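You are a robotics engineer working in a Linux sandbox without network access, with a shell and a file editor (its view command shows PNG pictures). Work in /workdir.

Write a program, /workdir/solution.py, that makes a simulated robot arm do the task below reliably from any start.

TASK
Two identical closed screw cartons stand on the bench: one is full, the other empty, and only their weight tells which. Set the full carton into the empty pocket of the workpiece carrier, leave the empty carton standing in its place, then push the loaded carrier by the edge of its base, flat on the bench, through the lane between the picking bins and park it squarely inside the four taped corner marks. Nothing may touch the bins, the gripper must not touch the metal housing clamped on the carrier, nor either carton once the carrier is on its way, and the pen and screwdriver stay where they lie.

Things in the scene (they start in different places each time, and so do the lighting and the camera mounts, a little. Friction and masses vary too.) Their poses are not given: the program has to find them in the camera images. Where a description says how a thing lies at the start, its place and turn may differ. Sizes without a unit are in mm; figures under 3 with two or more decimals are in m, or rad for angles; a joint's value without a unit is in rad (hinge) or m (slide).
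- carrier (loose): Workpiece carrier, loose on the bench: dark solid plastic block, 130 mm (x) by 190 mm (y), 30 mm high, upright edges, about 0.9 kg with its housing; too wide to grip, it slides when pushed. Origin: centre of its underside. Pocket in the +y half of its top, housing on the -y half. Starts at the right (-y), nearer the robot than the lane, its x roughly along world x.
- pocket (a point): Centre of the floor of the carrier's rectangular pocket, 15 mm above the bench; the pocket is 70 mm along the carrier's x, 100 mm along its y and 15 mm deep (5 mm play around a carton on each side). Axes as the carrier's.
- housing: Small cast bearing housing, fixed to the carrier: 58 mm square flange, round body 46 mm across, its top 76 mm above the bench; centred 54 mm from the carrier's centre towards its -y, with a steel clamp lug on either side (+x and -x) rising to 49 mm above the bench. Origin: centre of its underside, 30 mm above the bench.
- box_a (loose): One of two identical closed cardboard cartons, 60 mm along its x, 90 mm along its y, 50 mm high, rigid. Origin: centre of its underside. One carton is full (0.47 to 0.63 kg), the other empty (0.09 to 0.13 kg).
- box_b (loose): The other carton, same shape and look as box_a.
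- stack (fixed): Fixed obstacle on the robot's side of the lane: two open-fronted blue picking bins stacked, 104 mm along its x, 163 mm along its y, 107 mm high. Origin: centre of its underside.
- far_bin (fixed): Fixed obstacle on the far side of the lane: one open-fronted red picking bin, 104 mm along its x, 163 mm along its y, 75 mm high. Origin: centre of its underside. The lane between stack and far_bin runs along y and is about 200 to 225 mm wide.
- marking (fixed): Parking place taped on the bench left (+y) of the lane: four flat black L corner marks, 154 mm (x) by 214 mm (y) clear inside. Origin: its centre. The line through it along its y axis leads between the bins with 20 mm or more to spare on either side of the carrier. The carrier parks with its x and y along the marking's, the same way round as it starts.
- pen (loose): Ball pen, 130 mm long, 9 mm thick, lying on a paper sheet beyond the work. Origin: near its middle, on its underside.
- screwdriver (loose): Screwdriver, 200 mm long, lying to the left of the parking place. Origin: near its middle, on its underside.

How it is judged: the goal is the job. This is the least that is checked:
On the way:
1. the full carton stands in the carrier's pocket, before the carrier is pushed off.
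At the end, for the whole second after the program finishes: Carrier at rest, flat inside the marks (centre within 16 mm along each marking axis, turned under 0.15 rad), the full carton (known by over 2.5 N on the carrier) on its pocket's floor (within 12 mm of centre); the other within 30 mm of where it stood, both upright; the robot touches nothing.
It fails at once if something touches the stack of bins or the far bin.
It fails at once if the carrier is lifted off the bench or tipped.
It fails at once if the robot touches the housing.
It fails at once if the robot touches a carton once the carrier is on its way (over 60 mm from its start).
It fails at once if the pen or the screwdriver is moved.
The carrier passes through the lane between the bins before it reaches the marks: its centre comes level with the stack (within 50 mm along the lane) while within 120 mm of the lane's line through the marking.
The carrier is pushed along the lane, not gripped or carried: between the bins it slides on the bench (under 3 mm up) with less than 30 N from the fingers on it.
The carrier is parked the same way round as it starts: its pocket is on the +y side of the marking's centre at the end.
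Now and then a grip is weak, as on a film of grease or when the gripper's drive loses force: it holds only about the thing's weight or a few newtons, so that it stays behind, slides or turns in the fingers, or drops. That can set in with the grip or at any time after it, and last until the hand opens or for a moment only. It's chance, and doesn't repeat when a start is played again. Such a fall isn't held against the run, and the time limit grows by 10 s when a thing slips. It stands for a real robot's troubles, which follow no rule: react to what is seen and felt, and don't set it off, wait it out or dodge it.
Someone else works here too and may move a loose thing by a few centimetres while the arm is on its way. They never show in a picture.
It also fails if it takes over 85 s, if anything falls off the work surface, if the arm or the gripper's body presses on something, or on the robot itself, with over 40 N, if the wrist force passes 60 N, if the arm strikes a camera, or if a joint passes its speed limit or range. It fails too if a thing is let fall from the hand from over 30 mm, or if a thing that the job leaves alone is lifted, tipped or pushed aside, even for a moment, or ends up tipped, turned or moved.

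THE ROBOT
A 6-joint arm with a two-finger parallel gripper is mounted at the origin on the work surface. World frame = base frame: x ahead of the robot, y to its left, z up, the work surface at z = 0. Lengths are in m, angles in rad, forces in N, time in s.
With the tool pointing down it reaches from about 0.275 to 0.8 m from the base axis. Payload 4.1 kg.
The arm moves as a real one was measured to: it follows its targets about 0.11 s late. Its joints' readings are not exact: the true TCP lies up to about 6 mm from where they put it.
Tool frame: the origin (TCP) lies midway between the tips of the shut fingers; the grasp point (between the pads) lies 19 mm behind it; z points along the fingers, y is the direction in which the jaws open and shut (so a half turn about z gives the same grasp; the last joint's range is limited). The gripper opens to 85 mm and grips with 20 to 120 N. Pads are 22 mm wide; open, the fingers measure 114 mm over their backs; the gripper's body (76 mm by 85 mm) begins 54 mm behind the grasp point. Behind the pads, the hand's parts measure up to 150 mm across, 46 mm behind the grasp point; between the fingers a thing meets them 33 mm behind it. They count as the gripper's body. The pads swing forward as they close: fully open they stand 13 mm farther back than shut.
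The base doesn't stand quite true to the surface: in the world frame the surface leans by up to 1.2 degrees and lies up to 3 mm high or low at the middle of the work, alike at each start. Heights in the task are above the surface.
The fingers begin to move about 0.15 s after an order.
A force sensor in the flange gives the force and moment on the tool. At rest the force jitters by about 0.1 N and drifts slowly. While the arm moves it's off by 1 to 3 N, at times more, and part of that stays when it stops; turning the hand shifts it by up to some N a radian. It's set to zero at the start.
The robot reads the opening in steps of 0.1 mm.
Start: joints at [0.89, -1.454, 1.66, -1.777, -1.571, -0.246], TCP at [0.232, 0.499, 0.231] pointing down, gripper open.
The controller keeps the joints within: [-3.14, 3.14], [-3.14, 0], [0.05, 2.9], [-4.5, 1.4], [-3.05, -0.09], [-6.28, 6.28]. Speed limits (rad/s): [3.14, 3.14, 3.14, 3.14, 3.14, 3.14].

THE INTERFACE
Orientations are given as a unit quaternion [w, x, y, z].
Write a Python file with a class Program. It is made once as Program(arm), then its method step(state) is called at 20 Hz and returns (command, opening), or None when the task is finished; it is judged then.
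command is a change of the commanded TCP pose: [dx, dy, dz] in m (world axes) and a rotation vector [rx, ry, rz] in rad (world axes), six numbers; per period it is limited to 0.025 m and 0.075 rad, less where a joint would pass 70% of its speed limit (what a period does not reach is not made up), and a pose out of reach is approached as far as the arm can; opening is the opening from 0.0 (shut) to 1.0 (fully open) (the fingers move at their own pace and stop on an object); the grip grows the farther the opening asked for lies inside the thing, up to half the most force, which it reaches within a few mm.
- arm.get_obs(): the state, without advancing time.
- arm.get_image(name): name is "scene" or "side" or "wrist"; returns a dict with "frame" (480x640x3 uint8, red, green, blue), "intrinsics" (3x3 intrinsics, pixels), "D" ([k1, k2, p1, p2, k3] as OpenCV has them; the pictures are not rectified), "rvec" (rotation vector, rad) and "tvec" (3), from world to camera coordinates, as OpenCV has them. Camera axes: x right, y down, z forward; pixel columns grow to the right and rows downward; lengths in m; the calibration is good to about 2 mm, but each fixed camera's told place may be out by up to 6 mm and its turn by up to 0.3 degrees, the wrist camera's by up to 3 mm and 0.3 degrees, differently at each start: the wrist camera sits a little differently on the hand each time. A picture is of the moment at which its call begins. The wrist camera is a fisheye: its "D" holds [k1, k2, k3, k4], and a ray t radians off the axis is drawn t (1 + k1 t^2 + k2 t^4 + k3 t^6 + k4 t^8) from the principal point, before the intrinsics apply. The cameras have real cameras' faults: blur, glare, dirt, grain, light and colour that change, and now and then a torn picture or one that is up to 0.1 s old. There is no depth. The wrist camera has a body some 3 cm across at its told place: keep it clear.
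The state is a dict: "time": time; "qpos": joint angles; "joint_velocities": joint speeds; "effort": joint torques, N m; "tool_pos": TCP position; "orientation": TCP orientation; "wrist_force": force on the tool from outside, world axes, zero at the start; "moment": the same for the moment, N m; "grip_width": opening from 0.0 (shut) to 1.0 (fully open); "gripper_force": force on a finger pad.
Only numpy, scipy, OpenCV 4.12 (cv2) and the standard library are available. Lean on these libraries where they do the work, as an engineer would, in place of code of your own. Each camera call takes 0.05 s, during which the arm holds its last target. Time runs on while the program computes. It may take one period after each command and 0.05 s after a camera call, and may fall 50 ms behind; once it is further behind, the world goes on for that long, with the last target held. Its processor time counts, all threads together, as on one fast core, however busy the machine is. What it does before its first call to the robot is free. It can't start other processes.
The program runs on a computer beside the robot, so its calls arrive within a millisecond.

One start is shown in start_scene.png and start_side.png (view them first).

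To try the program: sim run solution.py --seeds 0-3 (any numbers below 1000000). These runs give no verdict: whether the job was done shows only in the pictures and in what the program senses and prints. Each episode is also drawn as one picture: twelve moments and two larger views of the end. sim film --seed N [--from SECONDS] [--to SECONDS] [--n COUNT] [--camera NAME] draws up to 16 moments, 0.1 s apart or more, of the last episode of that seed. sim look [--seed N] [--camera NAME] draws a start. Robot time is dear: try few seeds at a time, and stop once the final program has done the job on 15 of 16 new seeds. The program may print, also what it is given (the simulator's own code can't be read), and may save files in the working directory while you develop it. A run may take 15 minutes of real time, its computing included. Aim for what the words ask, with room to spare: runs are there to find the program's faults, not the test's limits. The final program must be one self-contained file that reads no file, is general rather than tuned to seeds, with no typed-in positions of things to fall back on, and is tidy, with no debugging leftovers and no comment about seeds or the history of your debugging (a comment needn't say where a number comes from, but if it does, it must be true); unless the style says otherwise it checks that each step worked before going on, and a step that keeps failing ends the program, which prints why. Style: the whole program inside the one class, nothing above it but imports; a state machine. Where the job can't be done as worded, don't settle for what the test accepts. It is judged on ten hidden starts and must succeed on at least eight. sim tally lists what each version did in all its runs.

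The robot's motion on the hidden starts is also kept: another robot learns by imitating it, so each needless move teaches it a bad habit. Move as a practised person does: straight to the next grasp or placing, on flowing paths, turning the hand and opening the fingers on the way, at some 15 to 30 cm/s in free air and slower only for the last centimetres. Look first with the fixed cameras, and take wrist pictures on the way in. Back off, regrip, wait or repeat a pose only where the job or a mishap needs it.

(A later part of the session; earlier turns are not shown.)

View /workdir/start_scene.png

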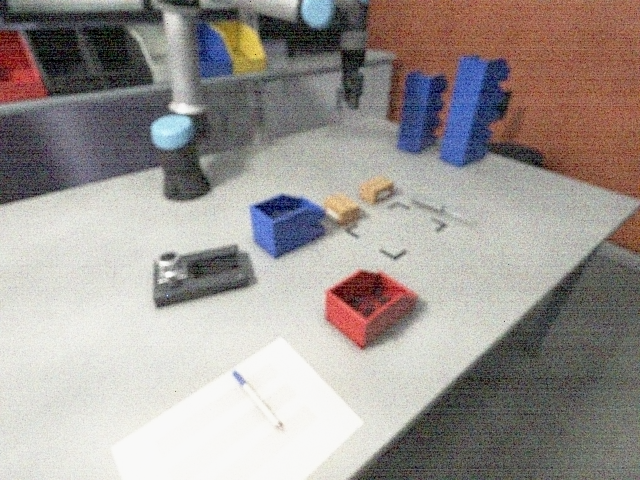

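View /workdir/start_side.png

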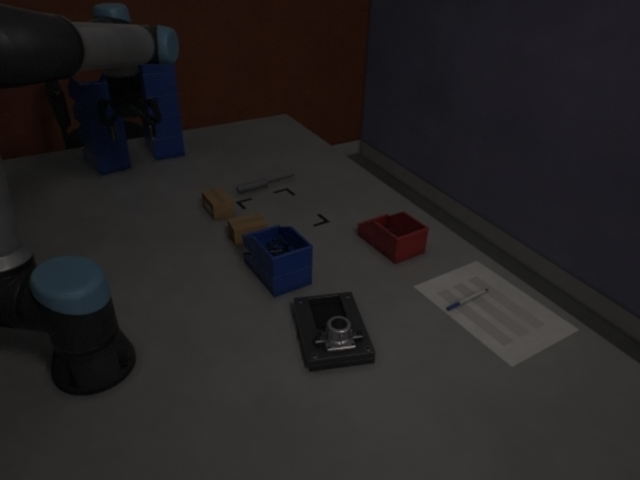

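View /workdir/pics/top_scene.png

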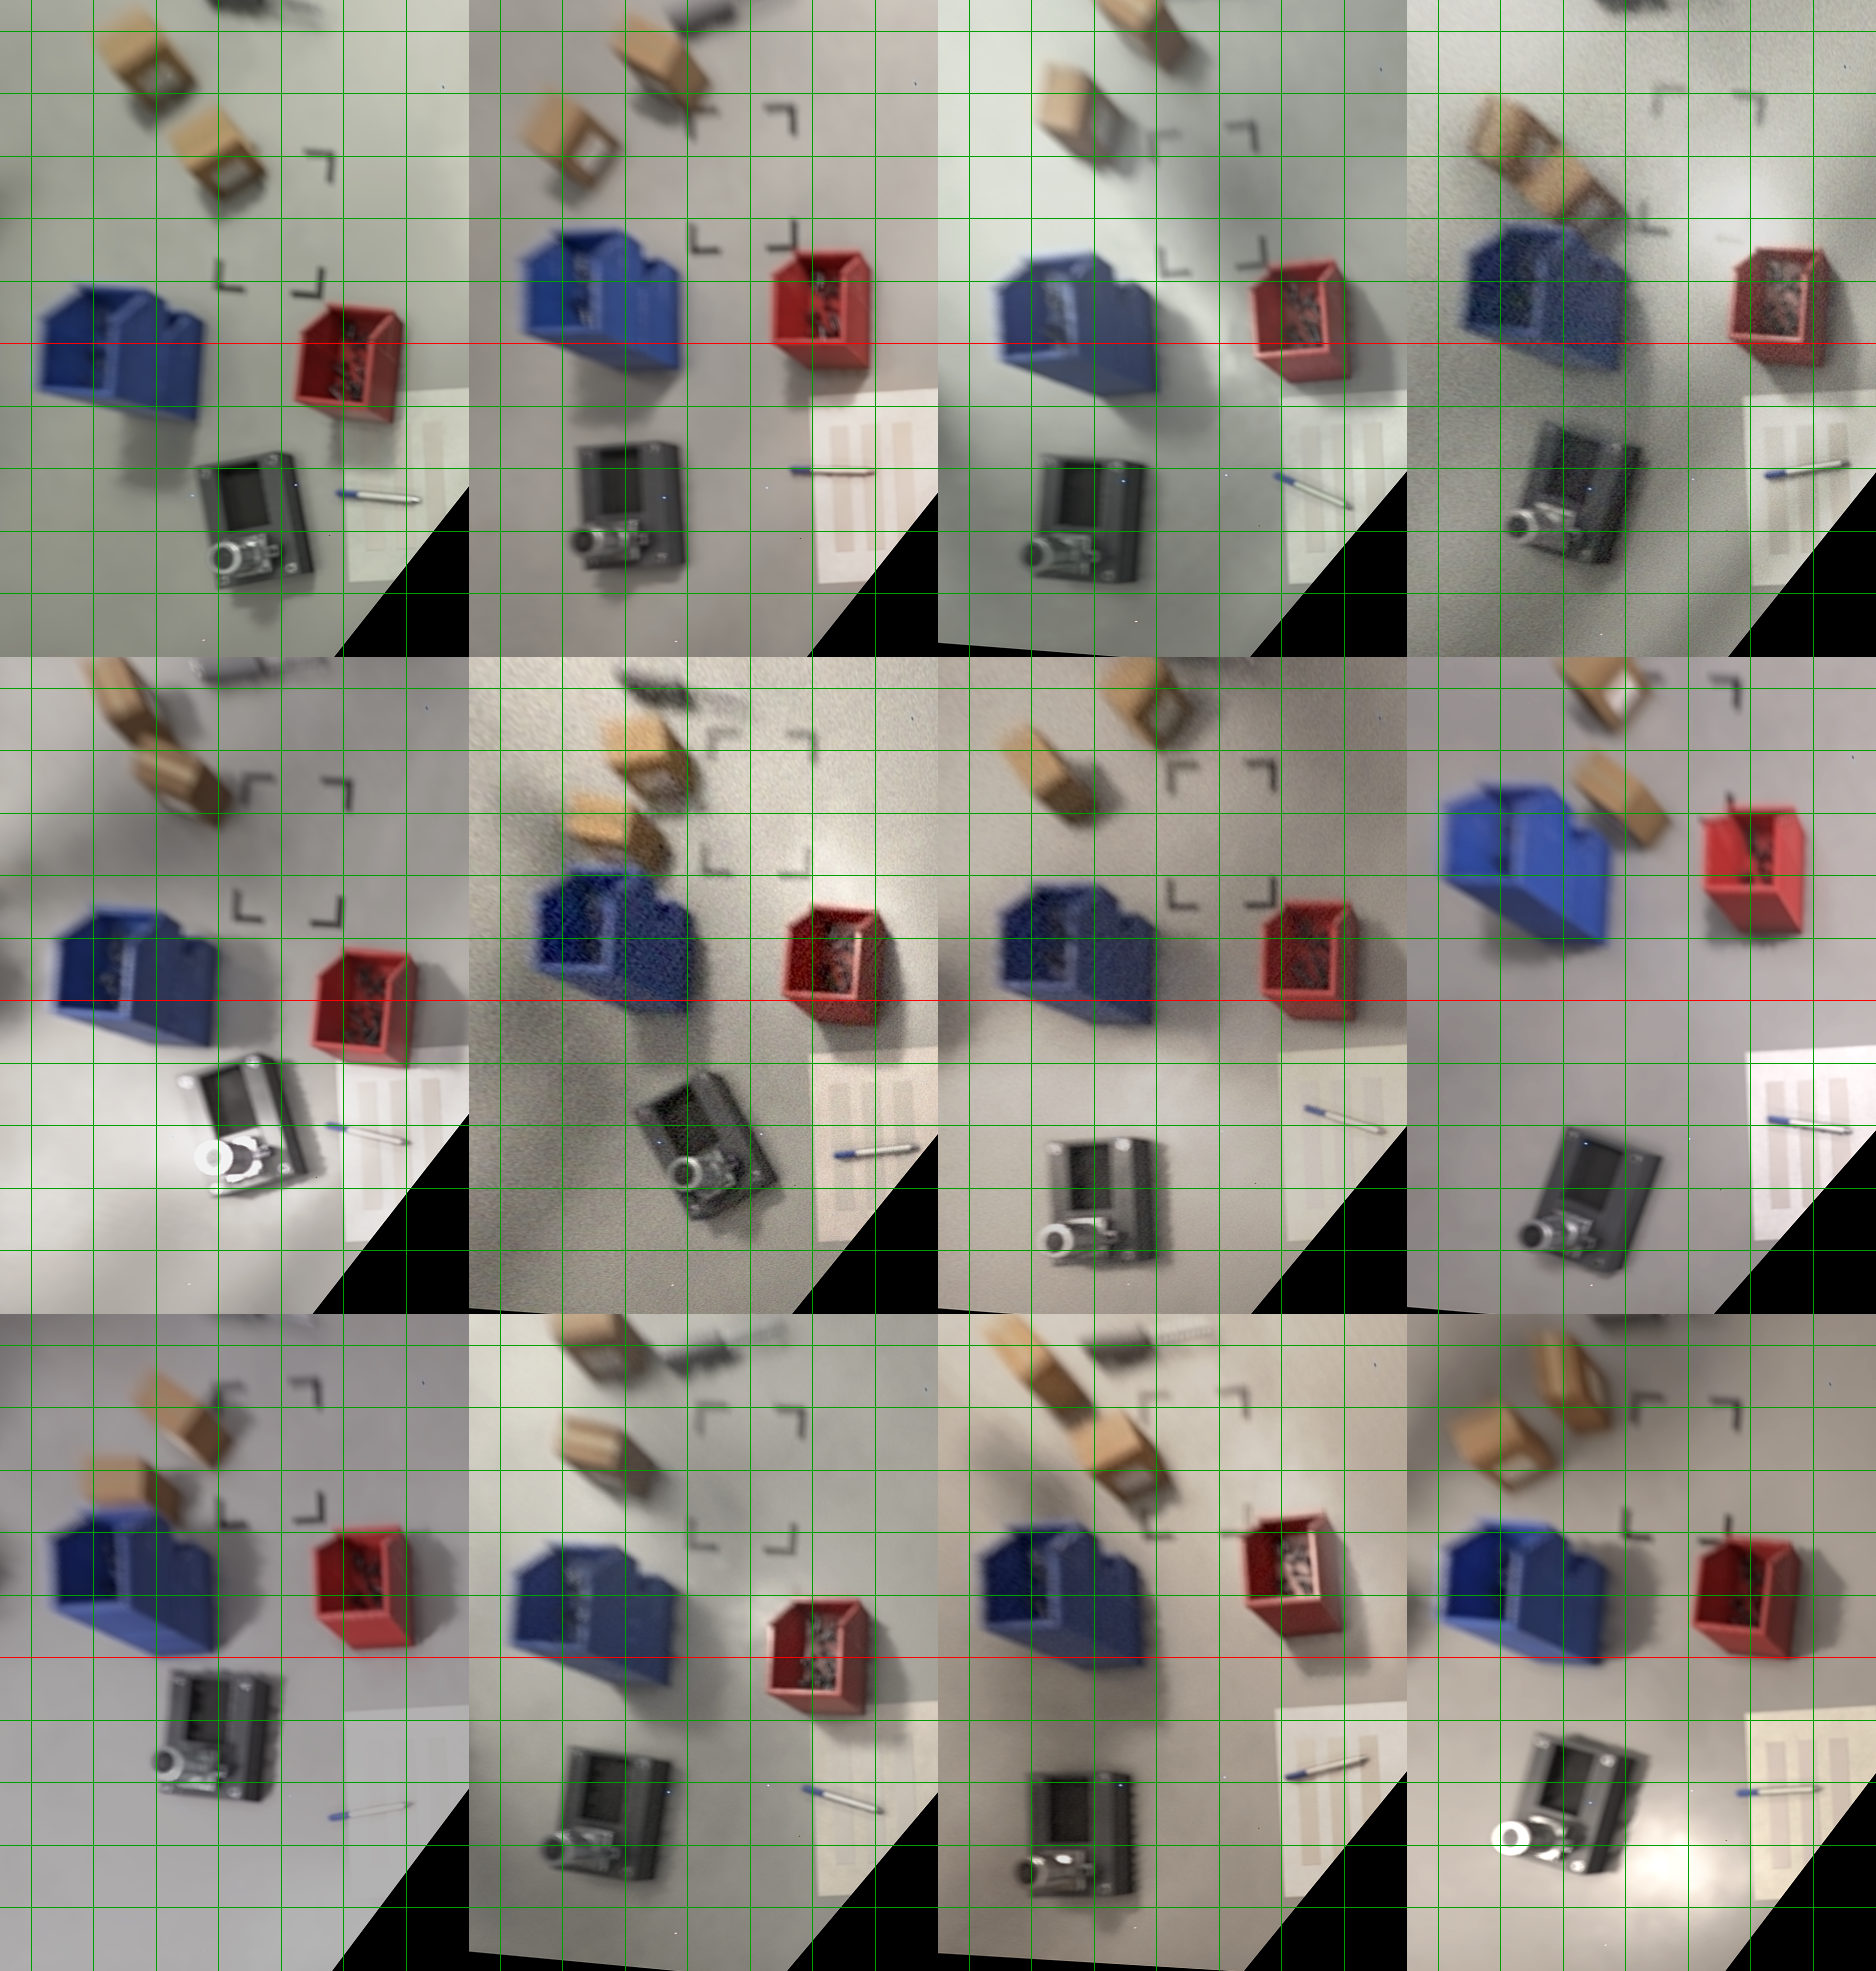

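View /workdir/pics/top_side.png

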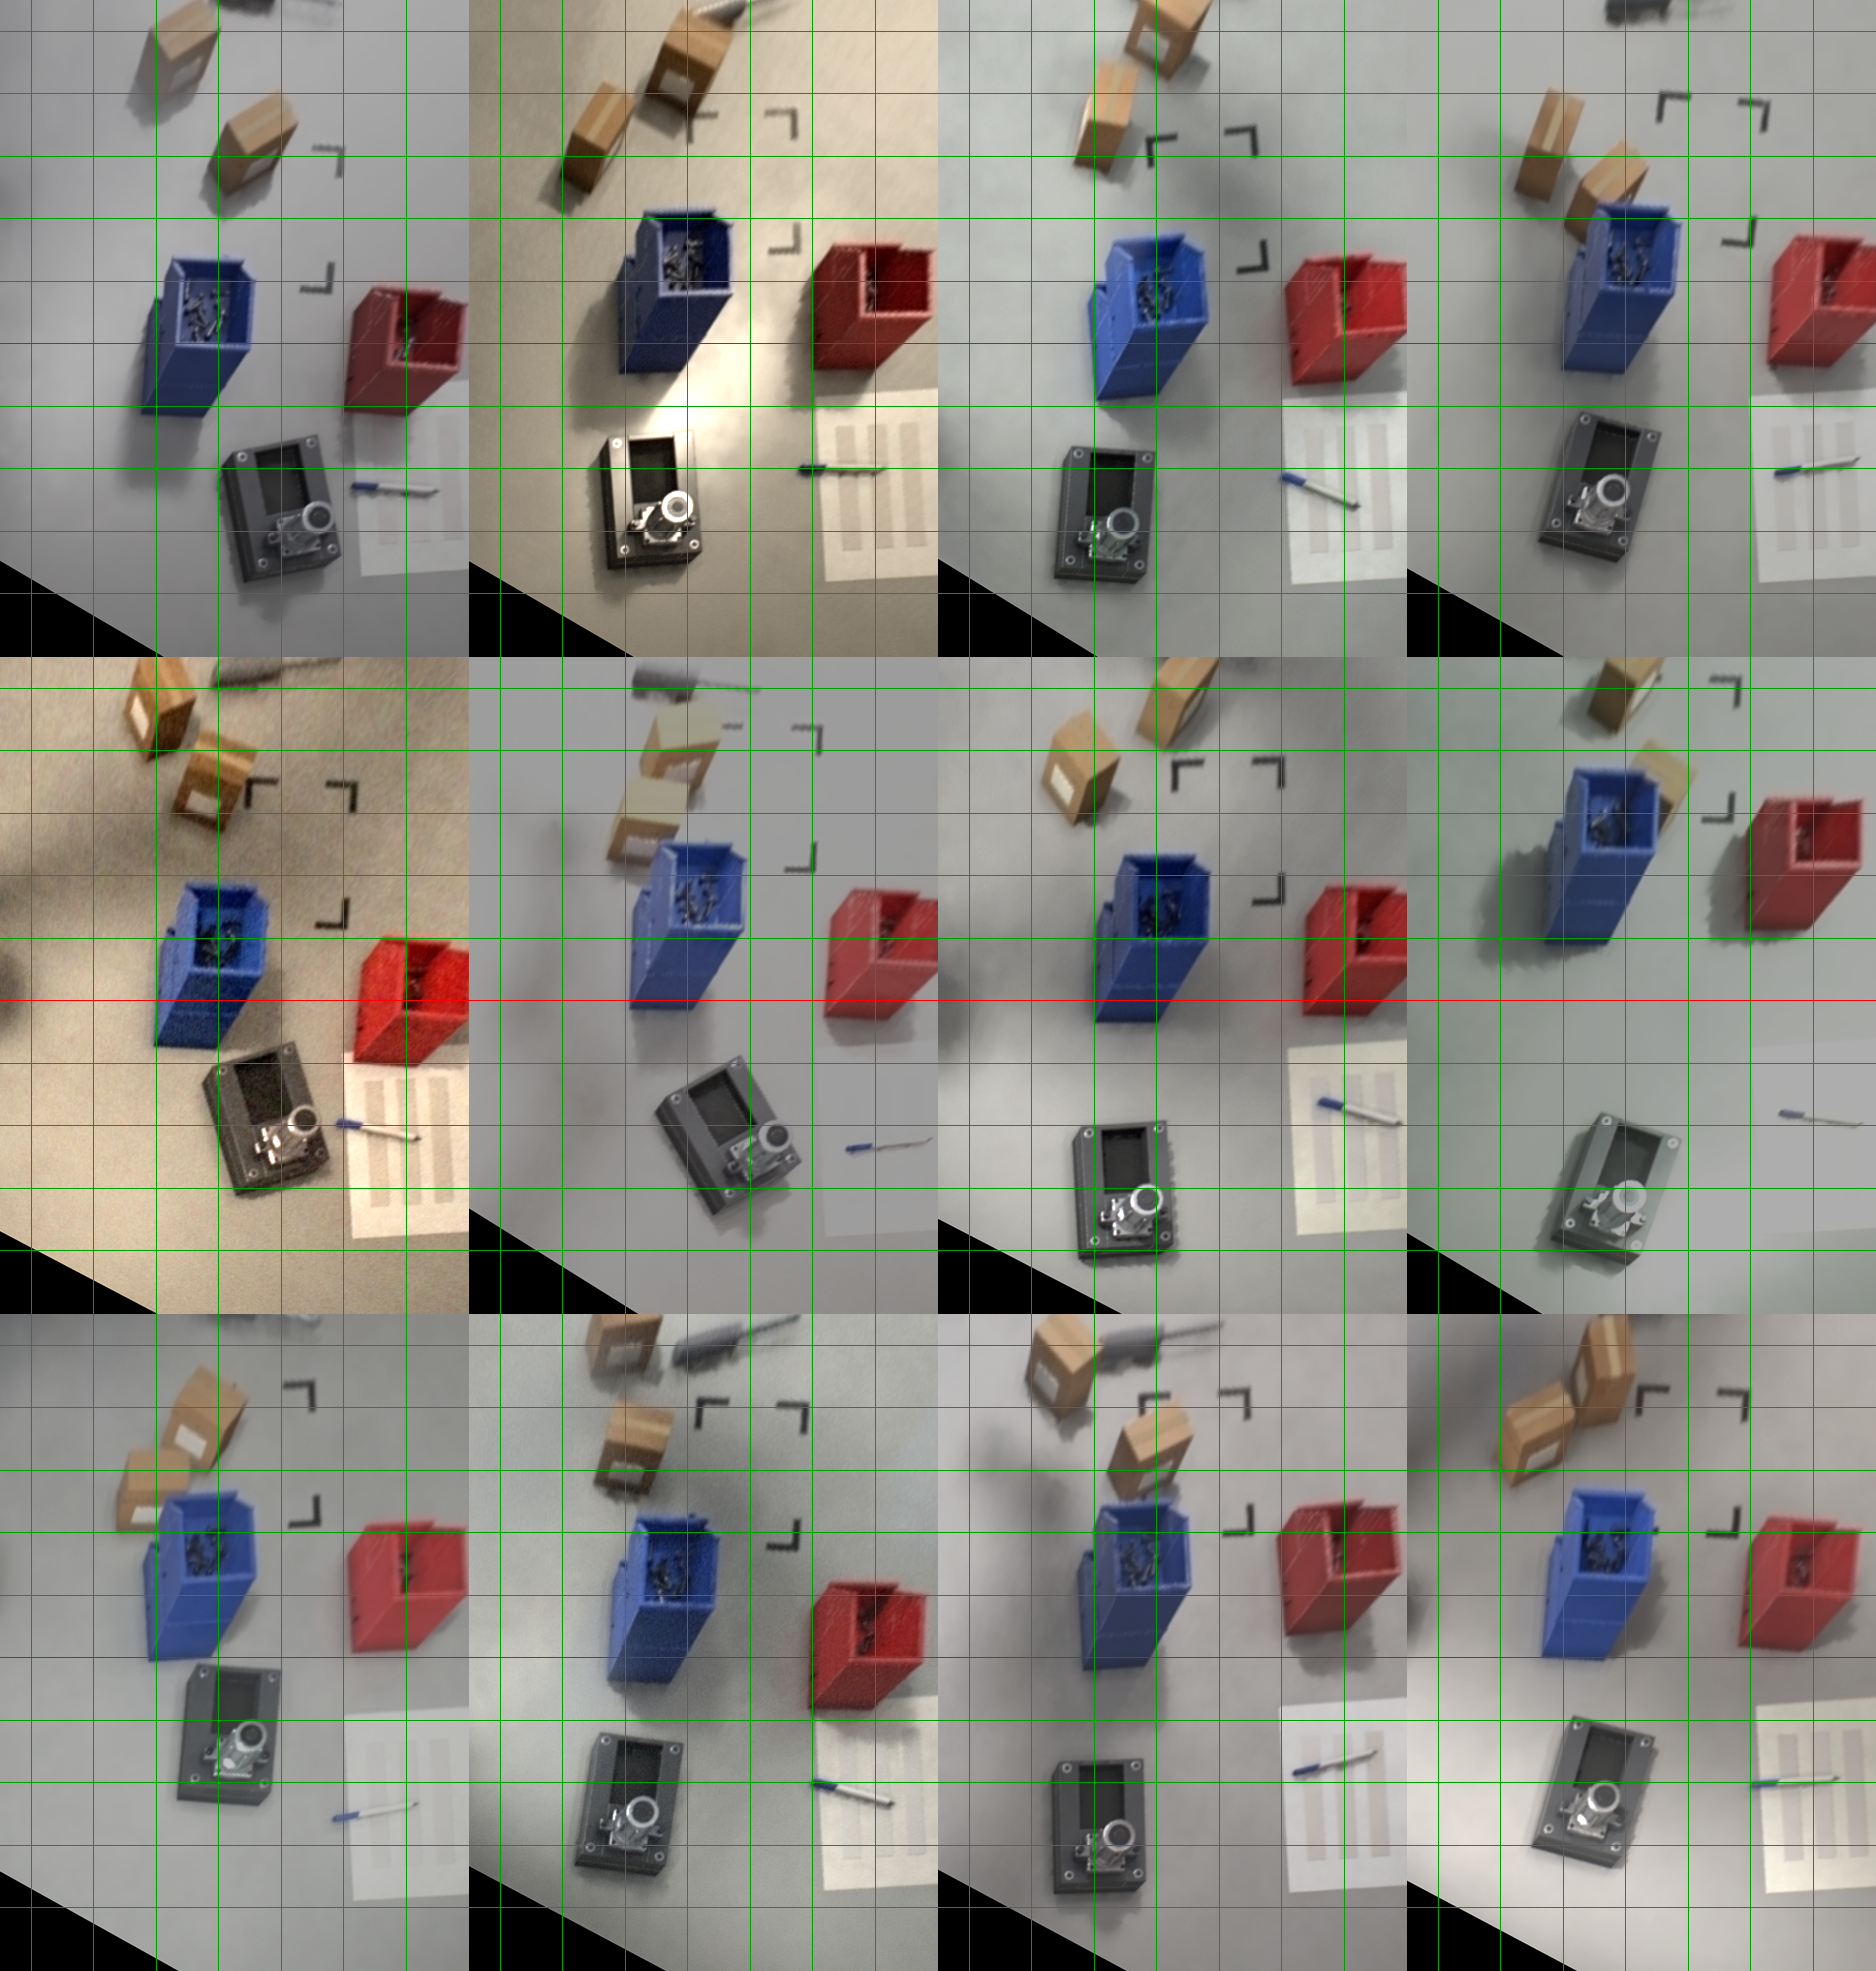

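```bash
cd /workdir; cat > probe.py <<'E'
import numpy as np, pickle, time, os, uuid
from scipy.spatial.transform import Rotation as Ro
class Program:
    def __init__(s, arm):
        s.arm=arm; s.o=arm.get_obs(); s.p=s.o['tool_pos'].copy(); s.R=Ro.from_quat(s.o['orientation'],scalar_first=True)
        s.log=[]; s.im=[]; s.touch=[]; s.g=s.run(); s.op=1.
        s.fixed={n:arm.get_image(n) for n in ('scene','side')}
    def go(s,p,yaw=np.pi/2,v=0.25):
        p0=s.p.copy();R0=s.R; R1=Ro.from_euler('ZX',[yaw,np.pi]); rv=(R1*R0.inv()).as_rotvec()
        n=int(max(np.linalg.norm(p-p0)/v*1.3,np.linalg.norm(rv)*1.3,0.3)/0.05)+1
        for i in range(1,n+1):
            u=.5-.5*np.cos(np.pi*i/n); q=p0+(p-p0)*u; R=Ro.from_rotvec(rv*u)*R0
            c=np.r_[q-s.p,(R*s.R.inv()).as_rotvec()]; s.p=q;s.R=R; yield c
    def wait(s,n):
        for i in range(n): yield np.zeros(6)
    def pic(s):
        yield from s.wait(6); s.im.append((s.arm.get_obs(),s.arm.get_image('wrist')))
    def tap(s,x,y):
        s.op=0.
        yield from s.go(np.array([x,y,.2])); yield from s.go(np.array([x,y,.018])); yield from s.wait(6)
        f0=s.o['wrist_force'][2]
        while s.o['wrist_force'][2]-f0<4 and s.p[2]>-.02:
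            s.p[2]-=.0006; yield np.array([0,0,-.0006,0,0,0])
        s.touch.append(s.o['tool_pos']); print('touch',s.o['tool_pos'].round(4),s.o['wrist_force'][2]-f0)
        yield from s.go(np.array([x,y,.2]))
    def run(s):
        yield from s.tap(.24,.45); s.op=1.
        for p in [(.42,.33,.2),(.58,.28,.2),(.58,.05,.22)]:
            yield from s.go(np.array(p)); yield from s.pic()
        yield from s.tap(.76,.33); s.op=1.
        for p in [(.43,.1,.25),(.46,-.22,.2),(.46,-.27,.12)]:
            yield from s.go(np.array(p)); yield from s.pic()
        yield from s.tap(.6,-.48)
        yield from s.tap(.24,-.33)
        pickle.dump(dict(log=s.log,im=s.im,touch=s.touch,fixed=s.fixed),open(f'/workdir/d/p{uuid.uuid4().hex[:4]}.pkl','wb'))
    def step(s,o):
        s.o=o; s.log.append((o,s.p.copy()))
        c=next(s.g,None)
        return None if c is None else (c,s.op)
E
time sim run probe.py --seeds 20-23; ls d pics
```

```text
seed 20: ran (30.95 s)
  peaks (forces smoothed over 0.04 s; joint_speed as a share of its limit): {'wrist_N': 50.89, 'joint_speed': 0.4}; upsets: ['carrier was moved 26 mm at 17.6 s']
  printed:
    touch [ 0.2401  0.4501 -0.0027] 23.06907683681991
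    touch [0.7601 0.33   0.011 ] 5.99756259372167
    touch [ 0.6001 -0.4801  0.0112] 8.667707833370311
    touch [ 2.401e-01 -3.301e-01  3.000e-04] 34.32947107595196
seed 21: ran (30.95 s)
  peaks (forces smoothed over 0.04 s; joint_speed as a share of its limit): {'wrist_N': 50.54, 'joint_speed': 0.4}
  printed:
    touch [ 0.2402  0.4501 -0.0027] 23.353508070317357
    touch [0.7601 0.33   0.011 ] 6.320902474586788
    touch [ 0.6001 -0.48    0.0112] 9.00457883701264
    touch [ 2.401e-01 -3.301e-01  3.000e-04] 34.023714405530605
seed 22: ran (30.95 s)
  peaks (forces smoothed over 0.04 s; joint_speed as a share of its limit): {'wrist_N': 50.3, 'joint_speed': 0.4}
  printed:
    touch [ 0.2402  0.4501 -0.0027] 22.005012351998293
    touch [0.7601 0.33   0.011 ] 6.580241941764859
    touch [ 0.6001 -0.48    0.0112] 8.590524395616006
    touch [ 2.401e-01 -3.301e-01  3.000e-04] 34.07479324826445
seed 23: ran (30.95 s)
  peaks (forces smoothed over 0.04 s; joint_speed as a share of its limit): {'wrist_N': 50.79, 'joint_speed': 0.4}; upsets: ['carrier was moved 27 mm at 17.5 s']
  printed:
    touch [ 0.2401  0.4501 -0.0027] 22.954982692202513
    touch [0.7601 0.33   0.011 ] 5.522671130846791
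    touch [ 0.6001 -0.48    0.0112] 9.079306527135014
    touch [ 2.401e-01 -3.301e-01  3.000e-04] 34.50399045207878
seed 20 drawn, picture: /workdir/pics/film_16_20.png
seed 21 drawn, picture: /workdir/pics/film_16_21.png
seed 22 drawn, picture: /workdir/pics/film_16_22.png
seed 23 drawn, picture: /workdir/pics/film_16_23.png
4 run
d:
g000.pkl
g001.pkl
g002.pkl
g003.pkl
g004.pkl
g005.pkl
g006.pkl
g007.pkl
g008.pkl
g009.pkl
g010.pkl
g011.pkl
p517d.pkl
p8d60.pkl
pd113.pkl
pd7f4.pkl

pics:
all_scene.png
all_side.png
all_wrist.png
film_16_20.png
film_16_21.png
film_16_22.png
film_16_23.png
top_scene.png
top_side.png

real	0m18.732s
user	0m0.029s
sys	0m0.000s
```

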